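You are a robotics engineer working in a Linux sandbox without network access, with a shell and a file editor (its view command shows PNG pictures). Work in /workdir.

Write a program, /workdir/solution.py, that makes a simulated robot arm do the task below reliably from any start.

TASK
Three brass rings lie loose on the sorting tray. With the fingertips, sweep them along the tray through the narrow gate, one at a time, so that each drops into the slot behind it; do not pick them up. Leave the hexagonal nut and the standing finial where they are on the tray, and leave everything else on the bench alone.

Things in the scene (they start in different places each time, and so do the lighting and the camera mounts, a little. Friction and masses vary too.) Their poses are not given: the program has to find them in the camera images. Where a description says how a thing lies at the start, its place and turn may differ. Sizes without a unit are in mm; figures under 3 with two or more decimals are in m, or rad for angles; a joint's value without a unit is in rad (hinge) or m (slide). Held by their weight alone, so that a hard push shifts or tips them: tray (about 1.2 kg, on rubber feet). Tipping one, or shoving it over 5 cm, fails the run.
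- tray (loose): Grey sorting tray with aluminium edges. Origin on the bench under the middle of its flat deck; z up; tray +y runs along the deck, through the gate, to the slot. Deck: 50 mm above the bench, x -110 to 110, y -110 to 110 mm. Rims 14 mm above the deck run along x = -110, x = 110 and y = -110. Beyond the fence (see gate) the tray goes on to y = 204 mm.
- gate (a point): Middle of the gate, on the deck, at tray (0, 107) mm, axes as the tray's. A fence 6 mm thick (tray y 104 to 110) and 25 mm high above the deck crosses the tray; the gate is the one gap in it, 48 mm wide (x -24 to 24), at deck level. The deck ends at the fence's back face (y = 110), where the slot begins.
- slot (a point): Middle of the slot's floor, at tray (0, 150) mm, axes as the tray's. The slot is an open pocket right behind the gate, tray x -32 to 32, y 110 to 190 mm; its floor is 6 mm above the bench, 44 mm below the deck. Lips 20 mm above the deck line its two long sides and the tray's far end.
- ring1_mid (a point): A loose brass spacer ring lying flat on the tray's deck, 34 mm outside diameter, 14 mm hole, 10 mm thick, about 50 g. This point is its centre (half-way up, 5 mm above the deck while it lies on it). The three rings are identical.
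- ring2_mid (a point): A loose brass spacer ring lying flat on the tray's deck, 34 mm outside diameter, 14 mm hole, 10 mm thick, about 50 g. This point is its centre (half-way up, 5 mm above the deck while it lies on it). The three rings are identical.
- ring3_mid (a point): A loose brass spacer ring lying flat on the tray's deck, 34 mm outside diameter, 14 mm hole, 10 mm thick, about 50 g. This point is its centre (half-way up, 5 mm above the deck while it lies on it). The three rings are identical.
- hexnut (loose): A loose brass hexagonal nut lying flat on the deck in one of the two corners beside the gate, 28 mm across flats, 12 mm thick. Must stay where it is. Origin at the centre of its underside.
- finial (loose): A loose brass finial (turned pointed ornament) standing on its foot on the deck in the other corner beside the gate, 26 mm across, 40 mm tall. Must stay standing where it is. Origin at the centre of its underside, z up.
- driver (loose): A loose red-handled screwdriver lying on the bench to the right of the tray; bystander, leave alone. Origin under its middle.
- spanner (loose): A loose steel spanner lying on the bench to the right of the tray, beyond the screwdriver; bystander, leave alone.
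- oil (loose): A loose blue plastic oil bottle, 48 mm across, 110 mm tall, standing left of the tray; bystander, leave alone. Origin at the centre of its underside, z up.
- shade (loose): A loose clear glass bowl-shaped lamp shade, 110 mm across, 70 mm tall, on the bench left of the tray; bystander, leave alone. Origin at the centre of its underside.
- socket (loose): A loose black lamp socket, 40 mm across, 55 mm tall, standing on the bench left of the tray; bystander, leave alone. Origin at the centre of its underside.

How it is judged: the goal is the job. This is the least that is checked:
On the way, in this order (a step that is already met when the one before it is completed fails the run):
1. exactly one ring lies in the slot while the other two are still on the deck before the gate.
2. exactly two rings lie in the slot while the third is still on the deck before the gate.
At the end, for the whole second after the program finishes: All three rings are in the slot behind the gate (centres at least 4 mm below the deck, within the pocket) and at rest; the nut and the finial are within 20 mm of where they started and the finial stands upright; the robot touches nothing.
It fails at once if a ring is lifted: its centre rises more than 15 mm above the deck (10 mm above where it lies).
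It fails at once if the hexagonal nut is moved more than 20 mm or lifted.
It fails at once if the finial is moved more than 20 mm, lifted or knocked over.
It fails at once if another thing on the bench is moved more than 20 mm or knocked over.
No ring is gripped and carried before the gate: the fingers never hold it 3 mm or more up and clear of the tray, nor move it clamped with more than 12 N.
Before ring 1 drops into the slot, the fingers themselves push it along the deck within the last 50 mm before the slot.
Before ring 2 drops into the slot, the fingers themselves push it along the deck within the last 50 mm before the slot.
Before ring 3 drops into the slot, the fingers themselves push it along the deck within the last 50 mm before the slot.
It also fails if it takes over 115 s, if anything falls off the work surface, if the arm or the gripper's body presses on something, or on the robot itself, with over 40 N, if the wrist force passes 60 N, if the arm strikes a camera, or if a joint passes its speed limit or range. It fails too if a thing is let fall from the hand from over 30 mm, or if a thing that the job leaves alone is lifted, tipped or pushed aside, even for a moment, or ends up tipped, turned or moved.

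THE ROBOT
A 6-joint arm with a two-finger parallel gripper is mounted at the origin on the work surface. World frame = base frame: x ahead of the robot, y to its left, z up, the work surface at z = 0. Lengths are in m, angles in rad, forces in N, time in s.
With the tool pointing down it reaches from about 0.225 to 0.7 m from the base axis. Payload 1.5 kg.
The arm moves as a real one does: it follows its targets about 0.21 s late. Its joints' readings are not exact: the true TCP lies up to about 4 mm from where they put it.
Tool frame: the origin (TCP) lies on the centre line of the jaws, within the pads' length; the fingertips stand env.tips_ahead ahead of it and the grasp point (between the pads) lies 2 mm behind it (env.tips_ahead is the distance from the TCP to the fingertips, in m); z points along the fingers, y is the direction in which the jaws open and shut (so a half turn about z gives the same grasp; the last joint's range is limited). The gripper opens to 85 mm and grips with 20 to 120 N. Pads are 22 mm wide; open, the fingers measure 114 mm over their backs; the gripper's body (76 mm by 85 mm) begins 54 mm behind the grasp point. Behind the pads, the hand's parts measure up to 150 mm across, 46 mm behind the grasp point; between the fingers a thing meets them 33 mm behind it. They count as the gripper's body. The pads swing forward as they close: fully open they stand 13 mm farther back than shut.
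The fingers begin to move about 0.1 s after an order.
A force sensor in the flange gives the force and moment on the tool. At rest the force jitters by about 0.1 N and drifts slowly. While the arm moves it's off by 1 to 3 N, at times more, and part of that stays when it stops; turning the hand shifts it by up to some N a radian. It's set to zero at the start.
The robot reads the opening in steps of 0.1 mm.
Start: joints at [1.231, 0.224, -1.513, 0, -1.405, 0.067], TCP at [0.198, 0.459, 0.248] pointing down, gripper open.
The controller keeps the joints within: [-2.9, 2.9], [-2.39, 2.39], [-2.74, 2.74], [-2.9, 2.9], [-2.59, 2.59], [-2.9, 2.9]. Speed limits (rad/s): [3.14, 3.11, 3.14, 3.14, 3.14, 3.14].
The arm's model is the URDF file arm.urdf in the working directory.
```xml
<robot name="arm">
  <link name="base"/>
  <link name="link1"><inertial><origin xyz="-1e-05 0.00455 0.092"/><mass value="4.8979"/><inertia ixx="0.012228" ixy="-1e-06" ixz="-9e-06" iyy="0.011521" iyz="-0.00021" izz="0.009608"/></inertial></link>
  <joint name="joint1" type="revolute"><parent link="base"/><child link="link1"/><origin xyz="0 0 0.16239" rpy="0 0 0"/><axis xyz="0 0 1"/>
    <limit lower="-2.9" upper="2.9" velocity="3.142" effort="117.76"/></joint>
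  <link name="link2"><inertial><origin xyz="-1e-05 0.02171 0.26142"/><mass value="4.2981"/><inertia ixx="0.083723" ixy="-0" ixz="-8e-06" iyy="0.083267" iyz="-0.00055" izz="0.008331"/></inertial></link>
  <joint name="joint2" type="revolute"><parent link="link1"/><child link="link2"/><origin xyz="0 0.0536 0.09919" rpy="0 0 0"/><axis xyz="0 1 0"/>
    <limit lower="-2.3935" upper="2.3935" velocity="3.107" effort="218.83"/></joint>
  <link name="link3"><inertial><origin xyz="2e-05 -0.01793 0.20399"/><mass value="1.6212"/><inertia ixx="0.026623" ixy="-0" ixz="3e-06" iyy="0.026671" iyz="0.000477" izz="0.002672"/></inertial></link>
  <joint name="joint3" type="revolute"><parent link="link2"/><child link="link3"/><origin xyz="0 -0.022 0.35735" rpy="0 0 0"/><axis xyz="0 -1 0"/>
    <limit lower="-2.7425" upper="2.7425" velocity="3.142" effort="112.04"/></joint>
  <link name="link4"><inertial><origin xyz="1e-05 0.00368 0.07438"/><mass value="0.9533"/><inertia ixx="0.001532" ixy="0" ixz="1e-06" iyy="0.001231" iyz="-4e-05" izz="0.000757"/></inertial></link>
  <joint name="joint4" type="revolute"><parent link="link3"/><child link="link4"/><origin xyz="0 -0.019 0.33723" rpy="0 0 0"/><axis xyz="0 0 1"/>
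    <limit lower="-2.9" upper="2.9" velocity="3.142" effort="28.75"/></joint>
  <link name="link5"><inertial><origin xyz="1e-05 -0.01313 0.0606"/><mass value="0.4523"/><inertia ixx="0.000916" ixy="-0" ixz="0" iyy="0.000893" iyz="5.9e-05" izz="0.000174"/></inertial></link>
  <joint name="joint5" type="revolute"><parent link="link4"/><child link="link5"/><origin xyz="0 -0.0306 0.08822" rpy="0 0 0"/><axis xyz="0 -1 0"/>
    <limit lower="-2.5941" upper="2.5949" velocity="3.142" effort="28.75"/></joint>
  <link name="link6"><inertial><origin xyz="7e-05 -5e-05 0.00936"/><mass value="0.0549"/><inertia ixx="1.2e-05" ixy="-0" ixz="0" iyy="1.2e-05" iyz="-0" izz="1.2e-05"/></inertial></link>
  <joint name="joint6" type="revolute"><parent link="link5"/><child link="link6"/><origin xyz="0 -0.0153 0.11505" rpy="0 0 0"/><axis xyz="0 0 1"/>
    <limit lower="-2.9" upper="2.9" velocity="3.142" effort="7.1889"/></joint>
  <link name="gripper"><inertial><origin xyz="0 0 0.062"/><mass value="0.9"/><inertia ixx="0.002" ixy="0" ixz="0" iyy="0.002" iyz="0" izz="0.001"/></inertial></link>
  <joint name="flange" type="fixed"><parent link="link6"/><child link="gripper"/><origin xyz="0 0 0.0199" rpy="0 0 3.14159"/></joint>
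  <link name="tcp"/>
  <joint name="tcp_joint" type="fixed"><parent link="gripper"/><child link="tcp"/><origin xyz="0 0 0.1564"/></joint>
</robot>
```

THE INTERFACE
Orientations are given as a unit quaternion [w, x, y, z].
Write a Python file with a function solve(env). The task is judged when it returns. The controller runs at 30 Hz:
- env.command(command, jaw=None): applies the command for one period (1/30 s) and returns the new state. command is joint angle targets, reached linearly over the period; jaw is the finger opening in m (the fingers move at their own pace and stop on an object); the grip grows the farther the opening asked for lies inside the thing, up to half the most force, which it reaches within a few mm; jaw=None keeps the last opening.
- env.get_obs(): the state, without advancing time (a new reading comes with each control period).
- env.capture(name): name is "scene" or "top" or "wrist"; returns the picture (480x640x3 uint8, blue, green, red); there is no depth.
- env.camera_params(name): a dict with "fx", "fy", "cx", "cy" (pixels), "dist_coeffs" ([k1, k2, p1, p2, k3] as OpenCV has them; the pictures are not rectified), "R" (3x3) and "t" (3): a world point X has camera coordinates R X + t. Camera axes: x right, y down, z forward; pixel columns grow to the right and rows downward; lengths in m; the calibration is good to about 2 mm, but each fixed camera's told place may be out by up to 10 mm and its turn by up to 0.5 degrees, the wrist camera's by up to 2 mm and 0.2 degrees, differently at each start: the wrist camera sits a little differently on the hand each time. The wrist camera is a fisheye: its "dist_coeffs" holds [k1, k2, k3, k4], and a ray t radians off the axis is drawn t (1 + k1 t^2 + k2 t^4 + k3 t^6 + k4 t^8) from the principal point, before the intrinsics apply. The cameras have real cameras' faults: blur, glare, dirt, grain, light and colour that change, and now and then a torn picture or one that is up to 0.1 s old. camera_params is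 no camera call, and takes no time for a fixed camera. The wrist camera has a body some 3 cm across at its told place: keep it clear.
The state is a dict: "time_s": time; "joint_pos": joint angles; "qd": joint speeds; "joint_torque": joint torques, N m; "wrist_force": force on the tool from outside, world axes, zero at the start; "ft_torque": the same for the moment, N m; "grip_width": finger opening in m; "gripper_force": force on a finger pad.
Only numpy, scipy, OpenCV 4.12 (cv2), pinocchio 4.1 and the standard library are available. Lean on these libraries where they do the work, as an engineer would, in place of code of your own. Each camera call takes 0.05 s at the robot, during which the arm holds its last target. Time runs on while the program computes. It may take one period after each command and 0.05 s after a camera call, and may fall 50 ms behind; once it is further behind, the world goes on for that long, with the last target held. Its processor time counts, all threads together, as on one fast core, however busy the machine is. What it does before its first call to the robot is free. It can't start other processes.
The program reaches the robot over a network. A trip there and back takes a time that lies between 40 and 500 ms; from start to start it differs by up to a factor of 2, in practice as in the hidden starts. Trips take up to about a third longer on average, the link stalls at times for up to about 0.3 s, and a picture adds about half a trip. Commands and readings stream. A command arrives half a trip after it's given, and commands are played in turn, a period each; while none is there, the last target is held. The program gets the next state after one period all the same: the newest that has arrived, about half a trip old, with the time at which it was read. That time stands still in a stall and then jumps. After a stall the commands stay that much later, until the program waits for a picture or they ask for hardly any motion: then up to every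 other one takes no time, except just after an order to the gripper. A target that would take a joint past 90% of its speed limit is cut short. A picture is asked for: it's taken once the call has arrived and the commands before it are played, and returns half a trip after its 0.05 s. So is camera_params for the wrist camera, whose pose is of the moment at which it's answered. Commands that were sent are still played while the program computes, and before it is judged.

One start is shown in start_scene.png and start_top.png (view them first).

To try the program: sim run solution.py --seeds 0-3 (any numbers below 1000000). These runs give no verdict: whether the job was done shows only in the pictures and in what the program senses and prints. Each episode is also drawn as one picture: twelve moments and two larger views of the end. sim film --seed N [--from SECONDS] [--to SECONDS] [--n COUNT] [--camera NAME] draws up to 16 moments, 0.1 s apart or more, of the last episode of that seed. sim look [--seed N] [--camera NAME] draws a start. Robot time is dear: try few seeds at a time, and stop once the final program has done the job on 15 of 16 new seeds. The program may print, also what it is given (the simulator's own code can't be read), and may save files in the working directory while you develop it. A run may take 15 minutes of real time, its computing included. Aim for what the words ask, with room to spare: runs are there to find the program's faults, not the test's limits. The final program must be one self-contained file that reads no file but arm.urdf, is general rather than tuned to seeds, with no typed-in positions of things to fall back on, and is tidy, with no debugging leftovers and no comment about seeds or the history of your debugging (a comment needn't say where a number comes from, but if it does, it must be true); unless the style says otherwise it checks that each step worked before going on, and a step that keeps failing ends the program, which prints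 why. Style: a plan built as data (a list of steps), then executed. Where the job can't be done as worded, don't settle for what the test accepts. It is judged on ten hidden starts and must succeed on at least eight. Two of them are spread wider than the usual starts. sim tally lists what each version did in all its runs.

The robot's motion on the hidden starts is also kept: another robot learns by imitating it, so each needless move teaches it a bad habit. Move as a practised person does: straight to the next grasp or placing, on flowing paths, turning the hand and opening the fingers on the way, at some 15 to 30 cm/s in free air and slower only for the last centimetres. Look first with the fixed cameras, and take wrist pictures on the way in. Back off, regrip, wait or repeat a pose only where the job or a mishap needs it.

```bash
cd /workdir; ls -la; sim --help; cat arm.urdf | head -50; nproc
```

View /workdir/start_scene.png

View /workdir/start_top.png

```text
total 676
drwxr-xr-x  3 agent agent   4096 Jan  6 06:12 .
drwxr-xr-x 23 root  root    4096 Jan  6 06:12 ..
-rw-r--r--  1 agent agent   3036 Jan  1  1970 arm.urdf
drwxr-xr-x  2 agent agent   4096 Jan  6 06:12 pics
-rw-r--r--  1 agent agent 361705 Jan  1  1970 start_scene.png
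-rw-r--r--  1 agent agent 310756 Jan  1  1970 start_top.png
usage: sim [-h] {run,look,film,tally} ...

positional arguments:
  {run,look,film,tally}

options:
  -h, --help            show this help message and exit
<robot name="arm">
  <link name="base"/>
  <link name="link1"><inertial><origin xyz="-1e-05 0.00455 0.092"/><mass value="4.8979"/><inertia ixx="0.012228" ixy="-1e-06" ixz="-9e-06" iyy="0.011521" iyz="-0.00021" izz="0.009608"/></inertial></link>
  <joint name="joint1" type="revolute"><parent link="base"/><child link="link1"/><origin xyz="0 0 0.16239" rpy="0 0 0"/><axis xyz="0 0 1"/>
    <limit lower="-2.9" upper="2.9" velocity="3.142" effort="117.76"/></joint>
  <link name="link2"><inertial><origin xyz="-1e-05 0.02171 0.26142"/><mass value="4.2981"/><inertia ixx="0.083723" ixy="-0" ixz="-8e-06" iyy="0.083267" iyz="-0.00055" izz="0.008331"/></inertial></link>
  <joint name="joint2" type="revolute"><parent link="link1"/><child link="link2"/><origin xyz="0 0.0536 0.09919" rpy="0 0 0"/><axis xyz="0 1 0"/>
    <limit lower="-2.3935" upper="2.3935" velocity="3.107" effort="218.83"/></joint>
  <link name="link3"><inertial><origin xyz="2e-05 -0.01793 0.20399"/><mass value="1.6212"/><inertia ixx="0.026623" ixy="-0" ixz="3e-06" iyy="0.026671" iyz="0.000477" izz="0.002672"/></inertial></link>
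  <joint name="joint3" type="revolute"><parent link="link2"/><child link="link3"/><origin xyz="0 -0.022 0.35735" rpy="0 0 0"/><axis xyz="0 -1 0"/>
    <limit lower="-2.7425" upper="2.7425" velocity="3.142" effort="112.04"/></joint>
  <link name="link4"><inertial><origin xyz="1e-05 0.00368 0.07438"/><mass value="0.9533"/><inertia ixx="0.001532" ixy="0" ixz="1e-06" iyy="0.001231" iyz="-4e-05" izz="0.000757"/></inertial></link>
  <joint name="joint4" type="revolute"><parent link="link3"/><child link="link4"/><origin xyz="0 -0.019 0.33723" rpy="0 0 0"/><axis xyz="0 0 1"/>
    <limit lower="-2.9" upper="2.9" velocity="3.142" effort="28.75"/></joint>
  <link name="link5"><inertial><origin xyz="1e-05 -0.01313 0.0606"/><mass value="0.4523"/><inertia ixx="0.000916" ixy="-0" ixz="0" iyy="0.000893" iyz="5.9e-05" izz="0.000174"/></inertial></link>
  <joint name="joint5" type="revolute"><parent link="link4"/><child link="link5"/><origin xyz="0 -0.0306 0.08822" rpy="0 0 0"/><axis xyz="0 -1 0"/>
    <limit lower="-2.5941" upper="2.5949" velocity="3.142" effort="28.75"/></joint>
  <link name="link6"><inertial><origin xyz="7e-05 -5e-05 0.00936"/><mass value="0.0549"/><inertia ixx="1.2e-05" ixy="-0" ixz="0" iyy="1.2e-05" iyz="-0" izz="1.2e-05"/></inertial></link>
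  <joint name="joint6" type="revolute"><parent link="link5"/><child link="link6"/><origin xyz="0 -0.0153 0.11505" rpy="0 0 0"/><axis xyz="0 0 1"/>
    <limit lower="-2.9" upper="2.9" velocity="3.142" effort="7.1889"/></joint>
  <link name="gripper"><inertial><origin xyz="0 0 0.062"/><mass value="0.9"/><inertia ixx="0.002" ixy="0" ixz="0" iyy="0.002" iyz="0" izz="0.001"/></inertial></link>
  <joint name="flange" type="fixed"><parent link="link6"/><child link="gripper"/><origin xyz="0 0 0.0199" rpy="0 0 3.14159"/></joint>
  <link name="tcp"/>
  <joint name="tcp_joint" type="fixed"><parent link="gripper"/><child link="tcp"/><origin xyz="0 0 0.1564"/></joint>
</robot>4
```

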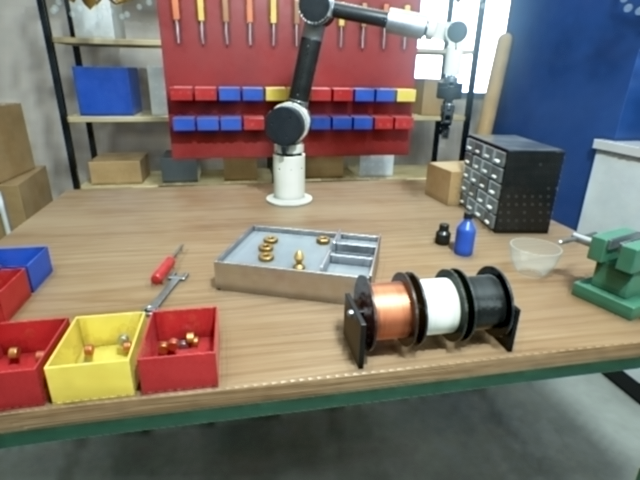

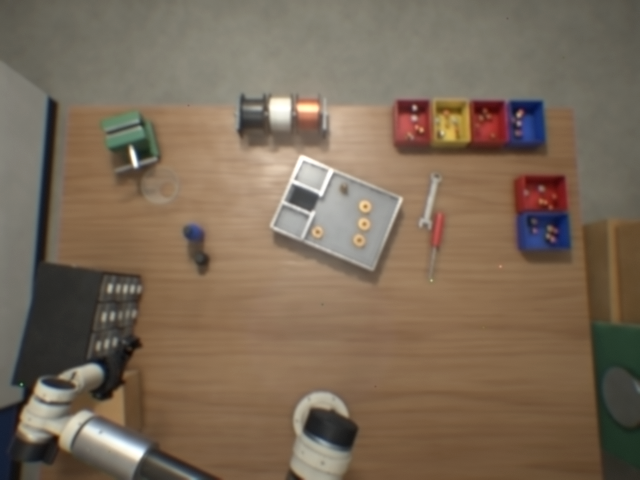

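```bash
cd /workdir; ls pics; sim run --help; sim look --help; sim film --help; for s in 1 2 3 4 5 6; do sim look --seed $s --camera top; done; sim look --seed 1 --camera wrist; ls pics; python3 -c "import matplotlib; print(1)"
```

```text
usage: sim run [-h] [--seeds SEEDS] [--film] program

positional arguments:
  program

options:
  -h, --help     show this help message and exit
  --seeds SEEDS
  --film
usage: sim look [-h] [--seed SEED] [--camera CAMERA]

options:
  -h, --help       show this help message and exit
  --seed SEED
  --camera CAMERA
usage: sim film [-h] [--seed SEED] [--from START] [--to STOP] [--n N]
                [--camera CAMERA]

options:
  -h, --help       show this help message and exit
  --seed SEED
  --from START
  --to STOP
  --n N
  --camera CAMERA
picture: /workdir/pics/look_1.png
picture: /workdir/pics/look_2.png
picture: /workdir/pics/look_3.png
picture: /workdir/pics/look_4.png
picture: /workdir/pics/look_5.png
picture: /workdir/pics/look_6.png
picture: /workdir/pics/look_7.png
look_1.png
look_2.png
look_3.png
look_4.png
look_5.png
look_6.png
look_7.png
Traceback (most recent call last):
  File "<string>", line 1, in <module>
    import matplotlib; print(1)
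    ^^^^^^^^^^^^^^^^^
ModuleNotFoundError: No module named 'matplotlib'
```

```bash
cd /workdir; python3 -c "
import cv2,numpy as np
I=[cv2.imread(f'pics/look_{i}.png') for i in range(1,8)]
print([i.shape for i in I])
cv2.imwrite('m.png',np.vstack([np.hstack(I[0:3]),np.hstack(I[3:6])]))"
```

View /workdir/m.png

View /workdir/pics/look_7.png

```text
[(480, 640, 3), (480, 640, 3), (480, 640, 3), (480, 640, 3), (480, 640, 3), (480, 640, 3), (480, 640, 3)]
```

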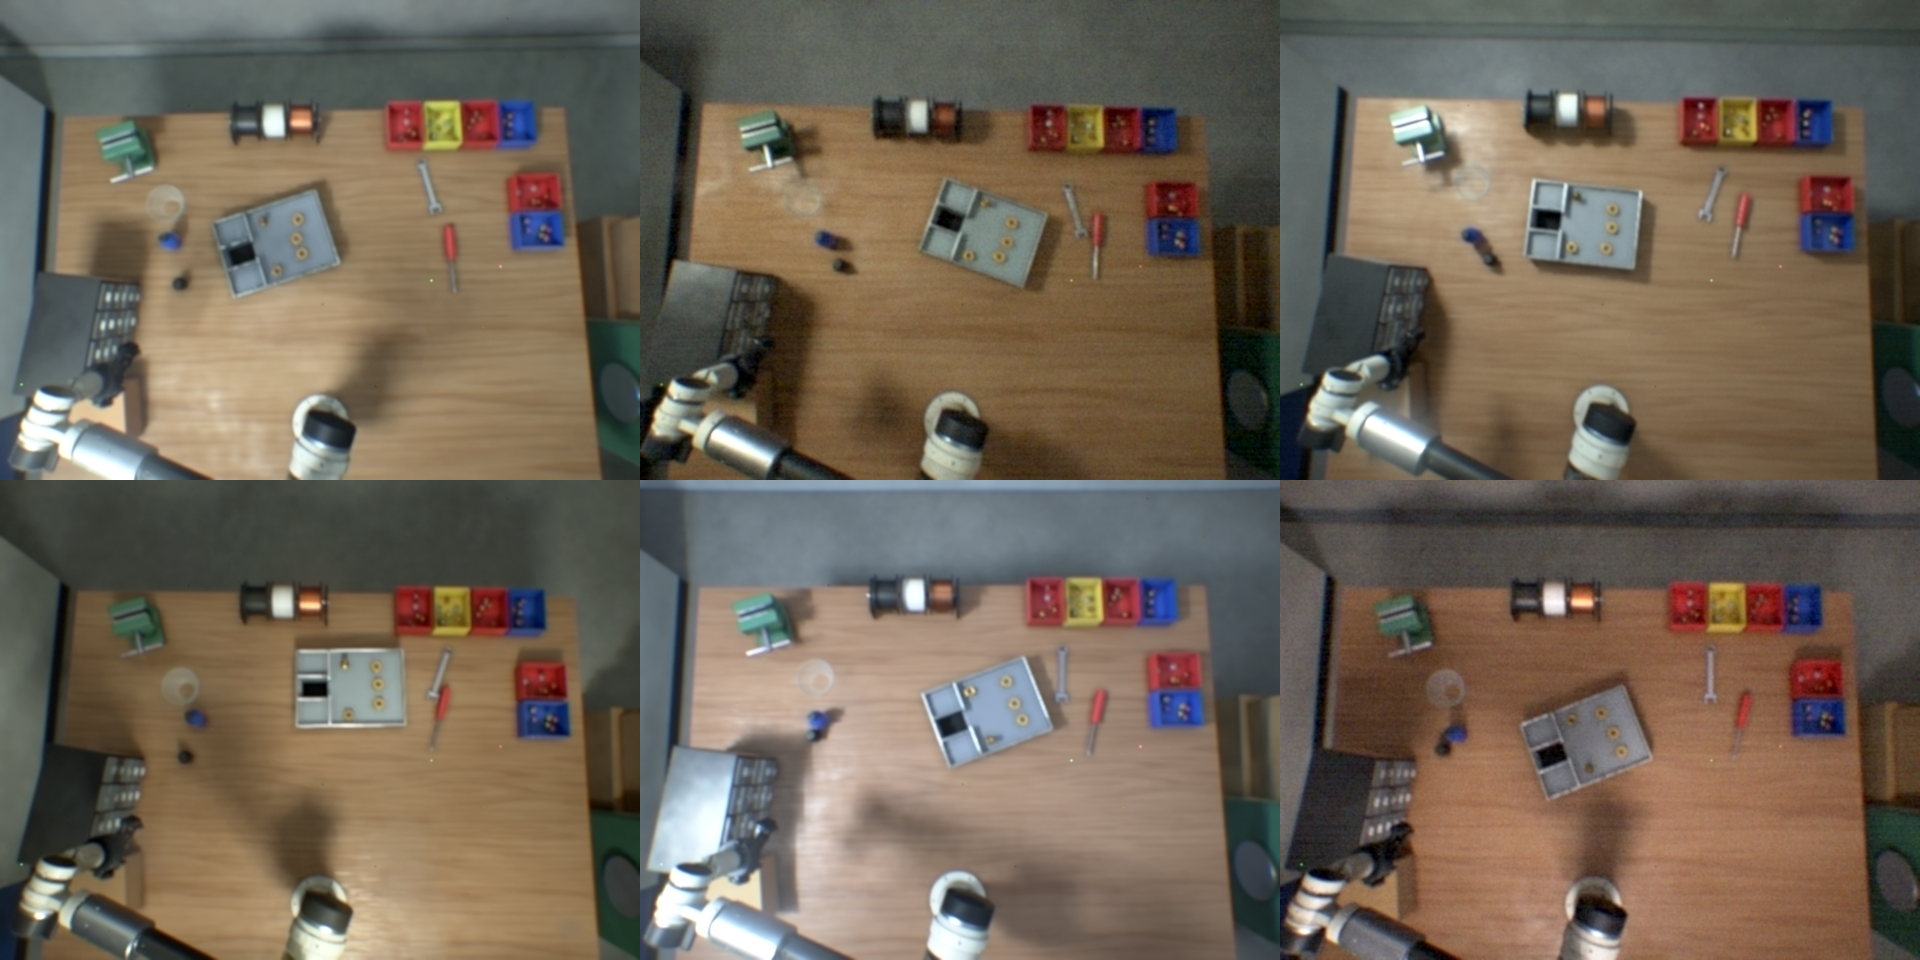

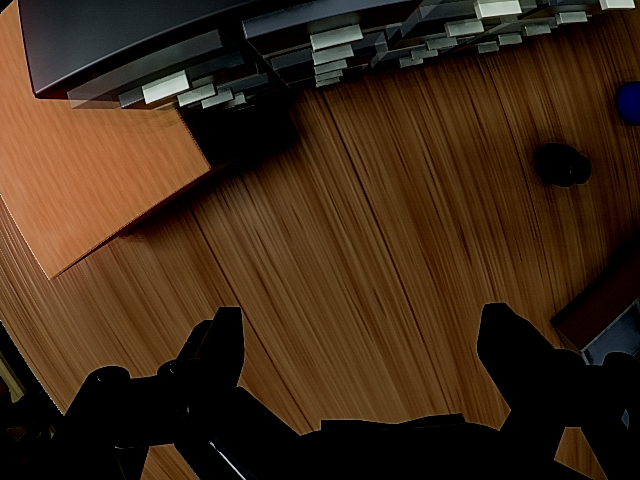

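```bash
cd /workdir; mkdir -p data; cat > probe.py <<'E'
import numpy as np, pinocchio as pin, cv2, pickle, time, os
M=pin.buildModelFromUrdf('arm.urdf'); D=M.createData(); F=M.getFrameId('tcp')
def fk(q):
    pin.framesForwardKinematics(M,D,np.array(q)); return D.oMf[F].copy()
def ik(p,yaw,q):
    c,s=np.cos(yaw),np.sin(yaw)
    T=pin.SE3(np.array([[c,s,0],[s,-c,0],[0,0,-1.]]),np.array(p)); q=np.array(q)
    for _ in range(30):
        e=pin.log6(fk(q).actInv(T)).vector
        if np.abs(e).max()<1e-7: break
        q=q+np.linalg.solve(pin.computeFrameJacobian(M,D,q,F),e)
    return q
def solve(env):
    o=env.get_obs(); print(o, env.tips_ahead); rec=[]
    q=np.array(o['joint_pos']); T=fk(q); print(T)
    def cap(n):
        t0=env.get_obs()['time_s']; im=env.capture(n); p=env.camera_params(n); o=env.get_obs(); rec.append((n,im,p,o))
        if n=='wrist':
            T=fk(o['joint_pos']); R=np.array(p['R']); c=-R.T@np.array(p['t'])
            print(n,t0,o['time_s'],T.actInv(c), (T.rotation.T@R.T).round(4).tolist(),o['grip_width'])
    cap('top');cap('top');cap('scene');cap('wrist')
    for r in rec[1:]: print(r[2])
    p0=T.translation.copy(); y0=np.arctan2(T.rotation[1,0],T.rotation[0,0]); print(y0)
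    yy=np.pi/2 if y0>0 else -np.pi/2
    for p1,n in (([.5,0,.22],70),([.5,-.06,.13],30)):
        p1=np.array(p1)
        for i in range(1,n+1):
            s=i/n; s=s**3*(10-15*s+6*s*s)
            q=ik(p0+(p1-p0)*s,y0+(yy-y0)*s,q); o=env.command(q,jaw=0.016)
        for i in range(12): o=env.command(q)
        p0=p1;y0=yy; cap('wrist'); print(q,fk(env.get_obs()['joint_pos']).translation, o['wrist_force'])
    cap('top');cap('scene')
    pickle.dump(rec,open(f'data/probe_{len(os.listdir("data"))}_{os.getpid()}.pkl','wb'))
E
sim run probe.py --seeds 1-3; ls data pics
```

```text
seed 1: ran (10.73 s)
  peaks (forces smoothed over 0.04 s; joint_speed as a share of its limit): {'wrist_N': 0.83, 'joint_speed': 0.4}
  printed:
    {'time_s': 0.0, 'joint_pos': array([ 1.23060152e+00,  2.24364158e-01, -1.51387154e+00,  1.07850566e-04,
           -1.40459445e+00,  6.66044334e-02]), 'qd': array([-7.52000281e-05,  3.23429560e-04, -1.02473676e-03,  5.31020900e-05,
            1.64001263e-03,  9.21083131e-04]), 'joint_torque': array([ 8.07130523e-04, -2.52207900e+01,  1.26622206e+01, -5.86091411e-01,
           -1.35778498e-02,  3.29127830e-03]), 'wrist_force': array([0., 0., 0.]), 'ft_torque': array([0.0067245 , 0.00448274, 0.00253387]), 'gripper_force': 0.0, 'grip_width': 0.085386} 0.017
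      R =
        0.395685     0.918386 -0.000513184
        0.918385    -0.395686  -0.00113108
     -0.00124183  -2.3748e-05    -0.999999
      p = 0.197745 0.458966 0.247714
    
    wrist 1.3833 2.3083 [ 0.06810675 -0.01596628 -0.12651782] [[-0.0002, -0.9626, -0.2711], [1.0, -0.0002, 0.0001], [-0.0002, -0.2711, 0.9626]] 0.085386
    {'fx': 439.7733333333333, 'fy': 439.7733333333333, 'cx': 319.5, 'cy': 239.5, 'dist_coeffs': array([-0.05,  0.06,  0.  ,  0.  ,  0.  ]), 'R': array([[-0.01989584, -0.99978189, -0.00635051],
           [-0.99154592,  0.02054575, -0.12811931],
           [ 0.12822184,  0.00374778, -0.99173843]]), 't': array([0.01751764, 0.52309001, 1.26711838])}
    {'fx': 439.7733333333333, 'fy': 439.7733333333333, 'cx': 319.5, 'cy': 239.5, 'dist_coeffs': array([-0.05,  0.06,  0.  ,  0.  ,  0.  ]), 'R': array([[ 0.21657915,  0.97620412,  0.01090853],
           [ 0.34234382, -0.06547818, -0.93729041],
           [-0.91427249,  0.20673203, -0.34837866]]), 't': array([-0.12069824, -0.13044328,  1.53123996])}
    {'fx': 419.3, 'fy': 419.0, 'cx': 319.5, 'cy': 239.5, 'dist_coeffs': array([-0.012,  0.   ,  0.   ,  0.   ]), 'R': array([[ 9.18321473e-01, -3.95835371e-01,  1.75213313e-04],
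           [-3.80924677e-01, -8.83608768e-01,  2.72271804e-01],
           [-1.07619990e-01, -2.50099787e-01, -9.62220367e-01]]), 't': array([0.01599058, 0.44468252, 0.51466683])}
    1.1639818467495489
    wrist 5.0667 5.9417 [ 0.06810165 -0.01596377 -0.12652189] [[-0.0002, -0.9626, -0.2711], [1.0, -0.0002, 0.0002], [-0.0002, -0.2711, 0.9626]] 0.01605
    [ 6.66493327e-02  2.39404241e-01 -1.56234605e+00 -1.39422498e-18
     -1.33984236e+00 -1.50414434e+00] [4.99990936e-01 5.75248416e-05 2.19984270e-01] [1.2491133  1.76036514 0.10370645]
    wrist 7.3333 8.2167 [ 0.06809995 -0.01596463 -0.12651634] [[-0.0002, -0.9626, -0.2711], [1.0, -0.0002, 0.0001], [-0.0002, -0.2711, 0.9626]] 0.01605
    [-5.32550436e-02  3.31025299e-01 -1.67189672e+00  4.08754457e-18
     -1.13867064e+00 -1.62404872e+00] [ 0.50001483 -0.05995169  0.13001919] [1.25482739 1.97279606 0.3051541 ]
seed 2: ran (10.87 s)
  peaks (forces smoothed over 0.04 s; joint_speed as a share of its limit): {'wrist_N': 0.8, 'joint_speed': 0.41}
  printed:
    {'time_s': 0.0, 'joint_pos': array([ 1.23061318e+00,  2.24364454e-01, -1.51386597e+00,  1.15666177e-04,
           -1.40460388e+00,  6.66113838e-02]), 'qd': array([-0.0001853 , -0.00022782,  0.00029068,  0.00040841,  0.0012122 ,
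           -0.00049852]), 'joint_torque': array([ 4.58779360e-05, -2.52239365e+01,  1.26603144e+01, -5.86692681e-01,
           -1.71984707e-02, -2.60411823e-03]), 'wrist_force': array([0., 0., 0.]), 'ft_torque': array([-0.00010323,  0.00097692,  0.00073669]), 'gripper_force': 0.0, 'grip_width': 0.085386} 0.017
      R =
        0.395682     0.918387 -0.000521822
        0.918387    -0.395683  -0.00113243
     -0.00124648 -3.11524e-05    -0.999999
      p = 0.197738 0.458968 0.247716
    
    wrist 1.3917 2.2583 [ 0.06810566 -0.01596276 -0.12650404] [[-0.0002, -0.9626, -0.2711], [1.0, -0.0002, 0.0002], [-0.0002, -0.2711, 0.9626]] 0.085386
    {'fx': 439.7733333333333, 'fy': 439.7733333333333, 'cx': 319.5, 'cy': 239.5, 'dist_coeffs': array([-0.05,  0.06,  0.  ,  0.  ,  0.  ]), 'R': array([[ 0.01387442, -0.99962945,  0.02341911],
           [-0.99192041, -0.0167136 , -0.1257559 ],
           [ 0.12610072, -0.0214851 , -0.99178475]]), 't': array([-0.01933107,  0.53646648,  1.2761247 ])}
    {'fx': 439.7733333333333, 'fy': 439.7733333333333, 'cx': 319.5, 'cy': 239.5, 'dist_coeffs': array([-0.05,  0.06,  0.  ,  0.  ,  0.  ]), 'R': array([[ 0.17818486,  0.98381229, -0.01906651],
           [ 0.36035129, -0.08327167, -0.92909245],
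           [-0.91564027,  0.15867957, -0.36935578]]), 't': array([-0.0813812 , -0.14409023,  1.54847535])}
    {'fx': 419.3, 'fy': 419.0, 'cx': 319.5, 'cy': 239.5, 'dist_coeffs': array([-0.012,  0.   ,  0.   ,  0.   ]), 'R': array([[ 9.18321617e-01, -3.95835039e-01,  1.75045420e-04],
           [-3.80924323e-01, -8.83608944e-01,  2.72271729e-01],
           [-1.07620019e-01, -2.50099693e-01, -9.62220388e-01]]), 't': array([0.01598791, 0.44468617, 0.51466563])}
    1.1639852650548403
    wrist 5.0333 5.8833 [ 0.06810764 -0.01596124 -0.12651831] [[-0.0002, -0.9626, -0.2711], [1.0, -0.0002, 0.0002], [-0.0002, -0.2711, 0.9626]] 0.01605
    [ 6.66493327e-02  2.39404241e-01 -1.56234605e+00  4.44008979e-18
     -1.33984236e+00 -1.50414434e+00] [4.99988051e-01 5.67445190e-05 2.19985974e-01] [-0.38912789  0.99215719 -1.23604677]
    wrist 7.375 8.3083 [ 0.06811263 -0.01595567 -0.12652926] [[-0.0002, -0.9626, -0.2711], [1.0, -0.0002, 0.0002], [-0.0002, -0.2711, 0.9626]] 0.01605
    [-5.32550436e-02  3.31025299e-01 -1.67189672e+00  2.04210713e-18
     -1.13867064e+00 -1.62404872e+00] [ 0.50000032 -0.059964    0.13000173] [0.12561178 1.27990486 0.05291503]
seed 3: ran (11.4 s)
  peaks (forces smoothed over 0.04 s; joint_speed as a share of its limit): {'wrist_N': 0.82, 'joint_speed': 0.41}
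  printed:
    {'time_s': 0.0, 'joint_pos': array([ 1.23060478e+00,  2.24362895e-01, -1.51387462e+00,  1.14681639e-04,
           -1.40458279e+00,  6.65998685e-02]), 'qd': array([-0.00033071,  0.00060893, -0.00017415,  0.00058416,  0.00050279,
           -0.00029118]), 'joint_torque': array([-2.94174028e-03, -2.52292230e+01,  1.26595103e+01, -5.82687965e-01,
           -1.55140249e-02, -5.44727977e-04]), 'wrist_force': array([0., 0., 0.]), 'ft_torque': array([-0.00529383,  0.00082916,  0.00403562]), 'gripper_force': 0.0, 'grip_width': 0.085386} 0.017
      R =
        0.395679     0.918389 -0.000516247
        0.918388     -0.39568  -0.00111956
     -0.00123246 -3.11291e-05    -0.999999
      p = 0.197743 0.458969 0.247713
    
    wrist 1.5083 2.475 [ 0.06810957 -0.01596615 -0.12651823] [[-0.0002, -0.9626, -0.2711], [1.0, -0.0002, 0.0002], [-0.0002, -0.2711, 0.9626]] 0.085386
    {'fx': 439.7733333333333, 'fy': 439.7733333333333, 'cx': 319.5, 'cy': 239.5, 'dist_coeffs': array([-0.05,  0.06,  0.  ,  0.  ,  0.  ]), 'R': array([[ 0.02347889, -0.99971414, -0.00451401],
           [-0.99506241, -0.02293362, -0.09656521],
           [ 0.09643408,  0.00675897, -0.99531642]]), 't': array([-0.00248627,  0.51094144,  1.29033952])}
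    {'fx': 439.7733333333333, 'fy': 439.7733333333333, 'cx': 319.5, 'cy': 239.5, 'dist_coeffs': array([-0.05,  0.06,  0.  ,  0.  ,  0.  ]), 'R': array([[ 0.1880076 ,  0.98213686, -0.00776788],
           [ 0.36559135, -0.0773203 , -0.92755837],
           [-0.91158988,  0.17154815, -0.37359754]]), 't': array([-0.08699938, -0.15134529,  1.55015837])}
    {'fx': 419.3, 'fy': 419.0, 'cx': 319.5, 'cy': 239.5, 'dist_coeffs': array([-0.012,  0.   ,  0.   ,  0.   ]), 'R': array([[ 9.18321552e-01, -3.95835188e-01,  1.75170377e-04],
           [-3.80924525e-01, -8.83608930e-01,  2.72271490e-01],
           [-1.07619854e-01, -2.50099504e-01, -9.62220456e-01]]), 't': array([0.01599103, 0.44468323, 0.51466768])}
    1.1639885394599134
    wrist 5.2083 6.2083 [ 0.06811013 -0.01596739 -0.12651308] [[-0.0002, -0.9626, -0.2711], [1.0, -0.0002, 0.0001], [-0.0002, -0.2711, 0.9626]] 0.01605
    [ 6.66493327e-02  2.39404241e-01 -1.56234605e+00 -3.82546964e-18
     -1.33984236e+00 -1.50414434e+00] [4.99998123e-01 4.08153721e-05 2.19994457e-01] [-1.45366901 -0.26246393 -1.21620711]
    wrist 7.5917 8.675 [ 0.06810797 -0.0159628  -0.12651781] [[-0.0002, -0.9626, -0.2711], [1.0, -0.0002, 0.0002], [-0.0002, -0.2711, 0.9626]] 0.01605
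    [-5.32550436e-02  3.31025299e-01 -1.67189672e+00  1.36328793e-18
     -1.13867064e+00 -1.62404872e+00] [ 0.49999995 -0.05996889  0.13000497] [-0.63563864 -0.39864436 -0.66232821]
seed 1 drawn, picture: /workdir/pics/film_3_1.png
seed 2 drawn, picture: /workdir/pics/film_3_2.png
seed 3 drawn, picture: /workdir/pics/film_3_3.png
3 run
data:
probe_0_1372.pkl
probe_1_1376.pkl
probe_2_1373.pkl

pics:
film_3_1.png
film_3_2.png
film_3_3.png
look_1.png
look_2.png
look_3.png
look_4.png
look_5.png
look_6.png
look_7.png
```

```bash
cd /workdir; python3 -c "
import cv2,numpy as np,pickle,glob
rows=[]
for f in sorted(glob.glob('data/probe*')):
    r=pickle.load(open(f,'rb'))
    rows.append(np.hstack([r[4][1],r[5][1],r[7][1]]))
cv2.imwrite('m.png',np.vstack(rows))"
```

View /workdir/m.png

View /workdir/pics/film_3_1.png

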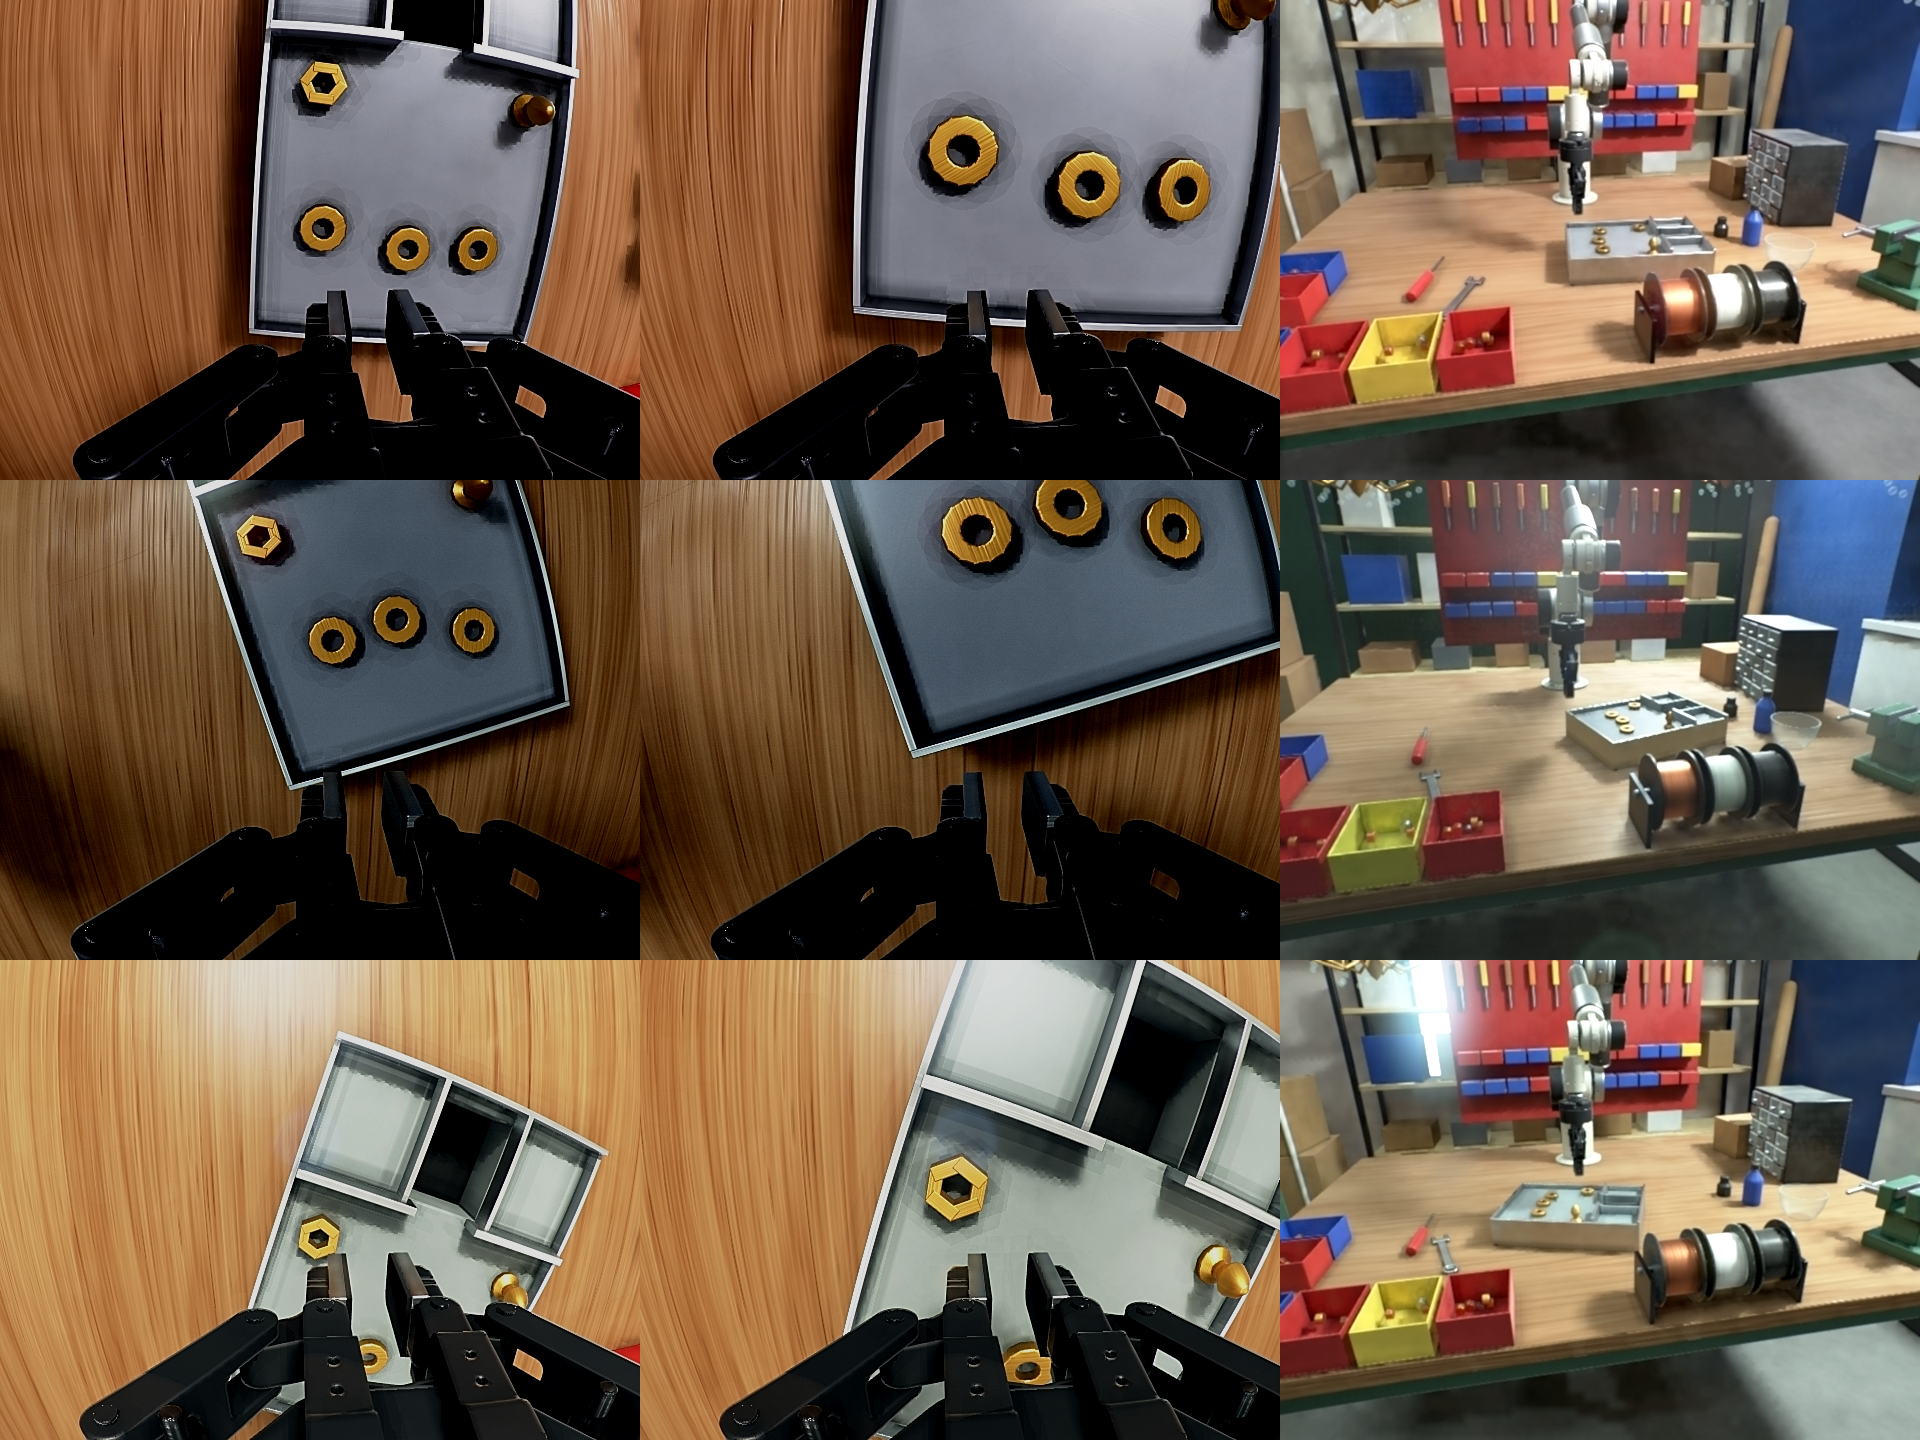

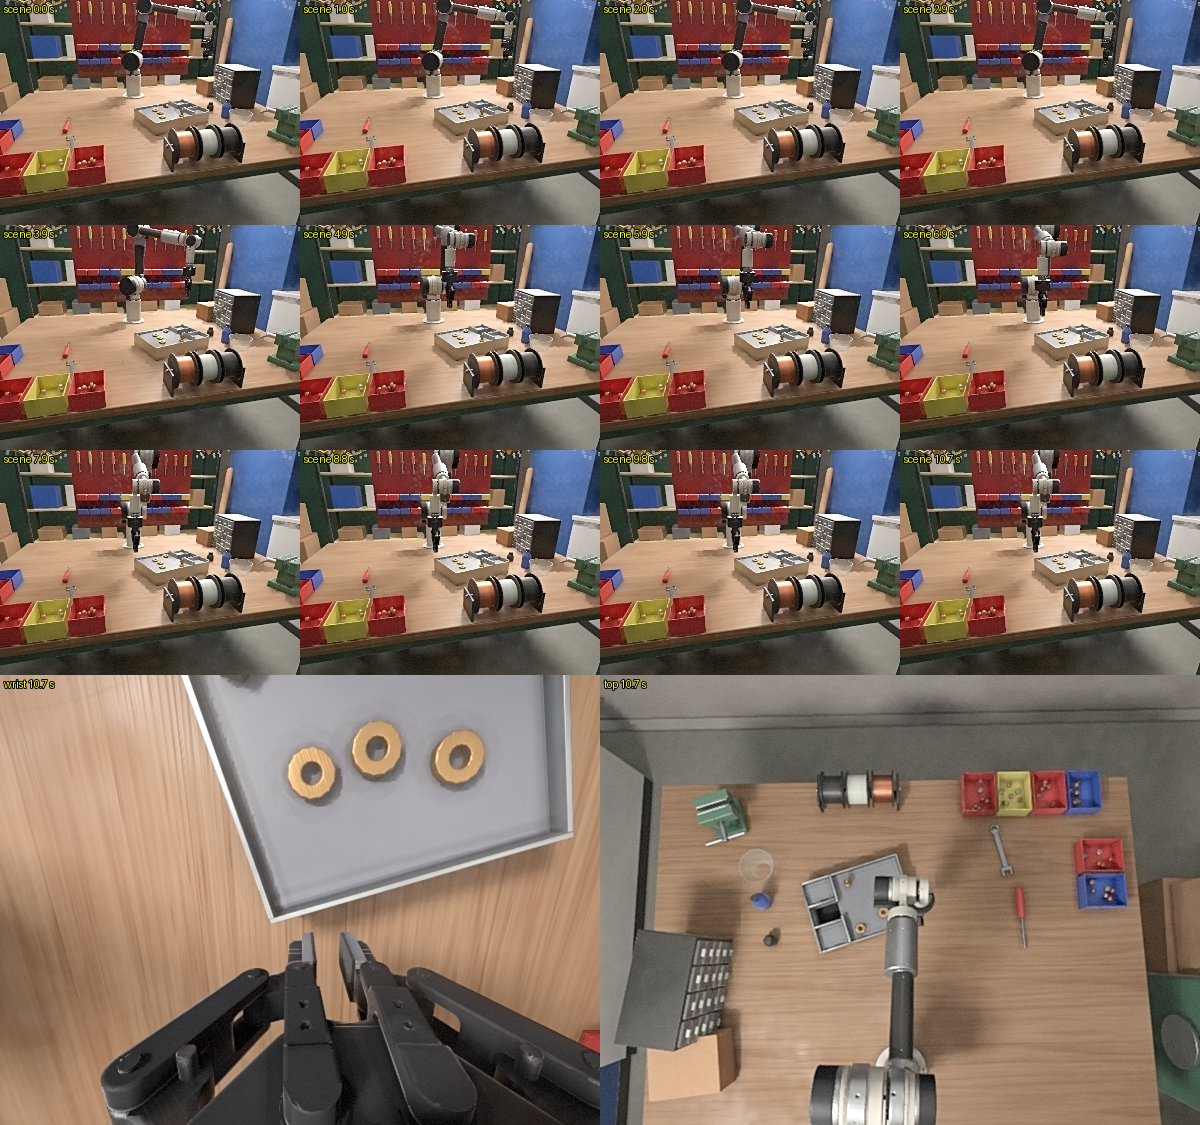

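```bash
cd /workdir; cat > rect.py <<'E'
import cv2,numpy as np,pickle,glob
def proj(p,X):
    c=X@np.array(p['R']).T+p['t']; r=np.hypot(c[...,0],c[...,1]); t=np.arctan2(r,c[...,2]); s=t*(1+p['dist_coeffs'][0]*t*t)/r
    return np.stack([p['fx']*s*c[...,0]+p['cx'],p['fy']*s*c[...,1]+p['cy']],-1).astype(np.float32)
out=[]
for f in sorted(glob.glob('data/probe*')):
    r=pickle.load(open(f,'rb'))
    n,im,p,o=r[4]
    v,u=np.mgrid[0:800,0:700]
    X=np.stack([.35+u*.0005,.22-v*.0005,0*u+.064],-1)
    out.append(cv2.remap(im,proj(p,X),None,cv2.INTER_CUBIC))
cv2.imwrite('m.png',np.hstack(out))
cv2.imwrite('m2.png',cv2.resize(r[5][1],None,fx=2.5,fy=2.5,interpolation=cv2.INTER_CUBIC))
E
python3 rect.py
```

View /workdir/m.png

View /workdir/m2.png

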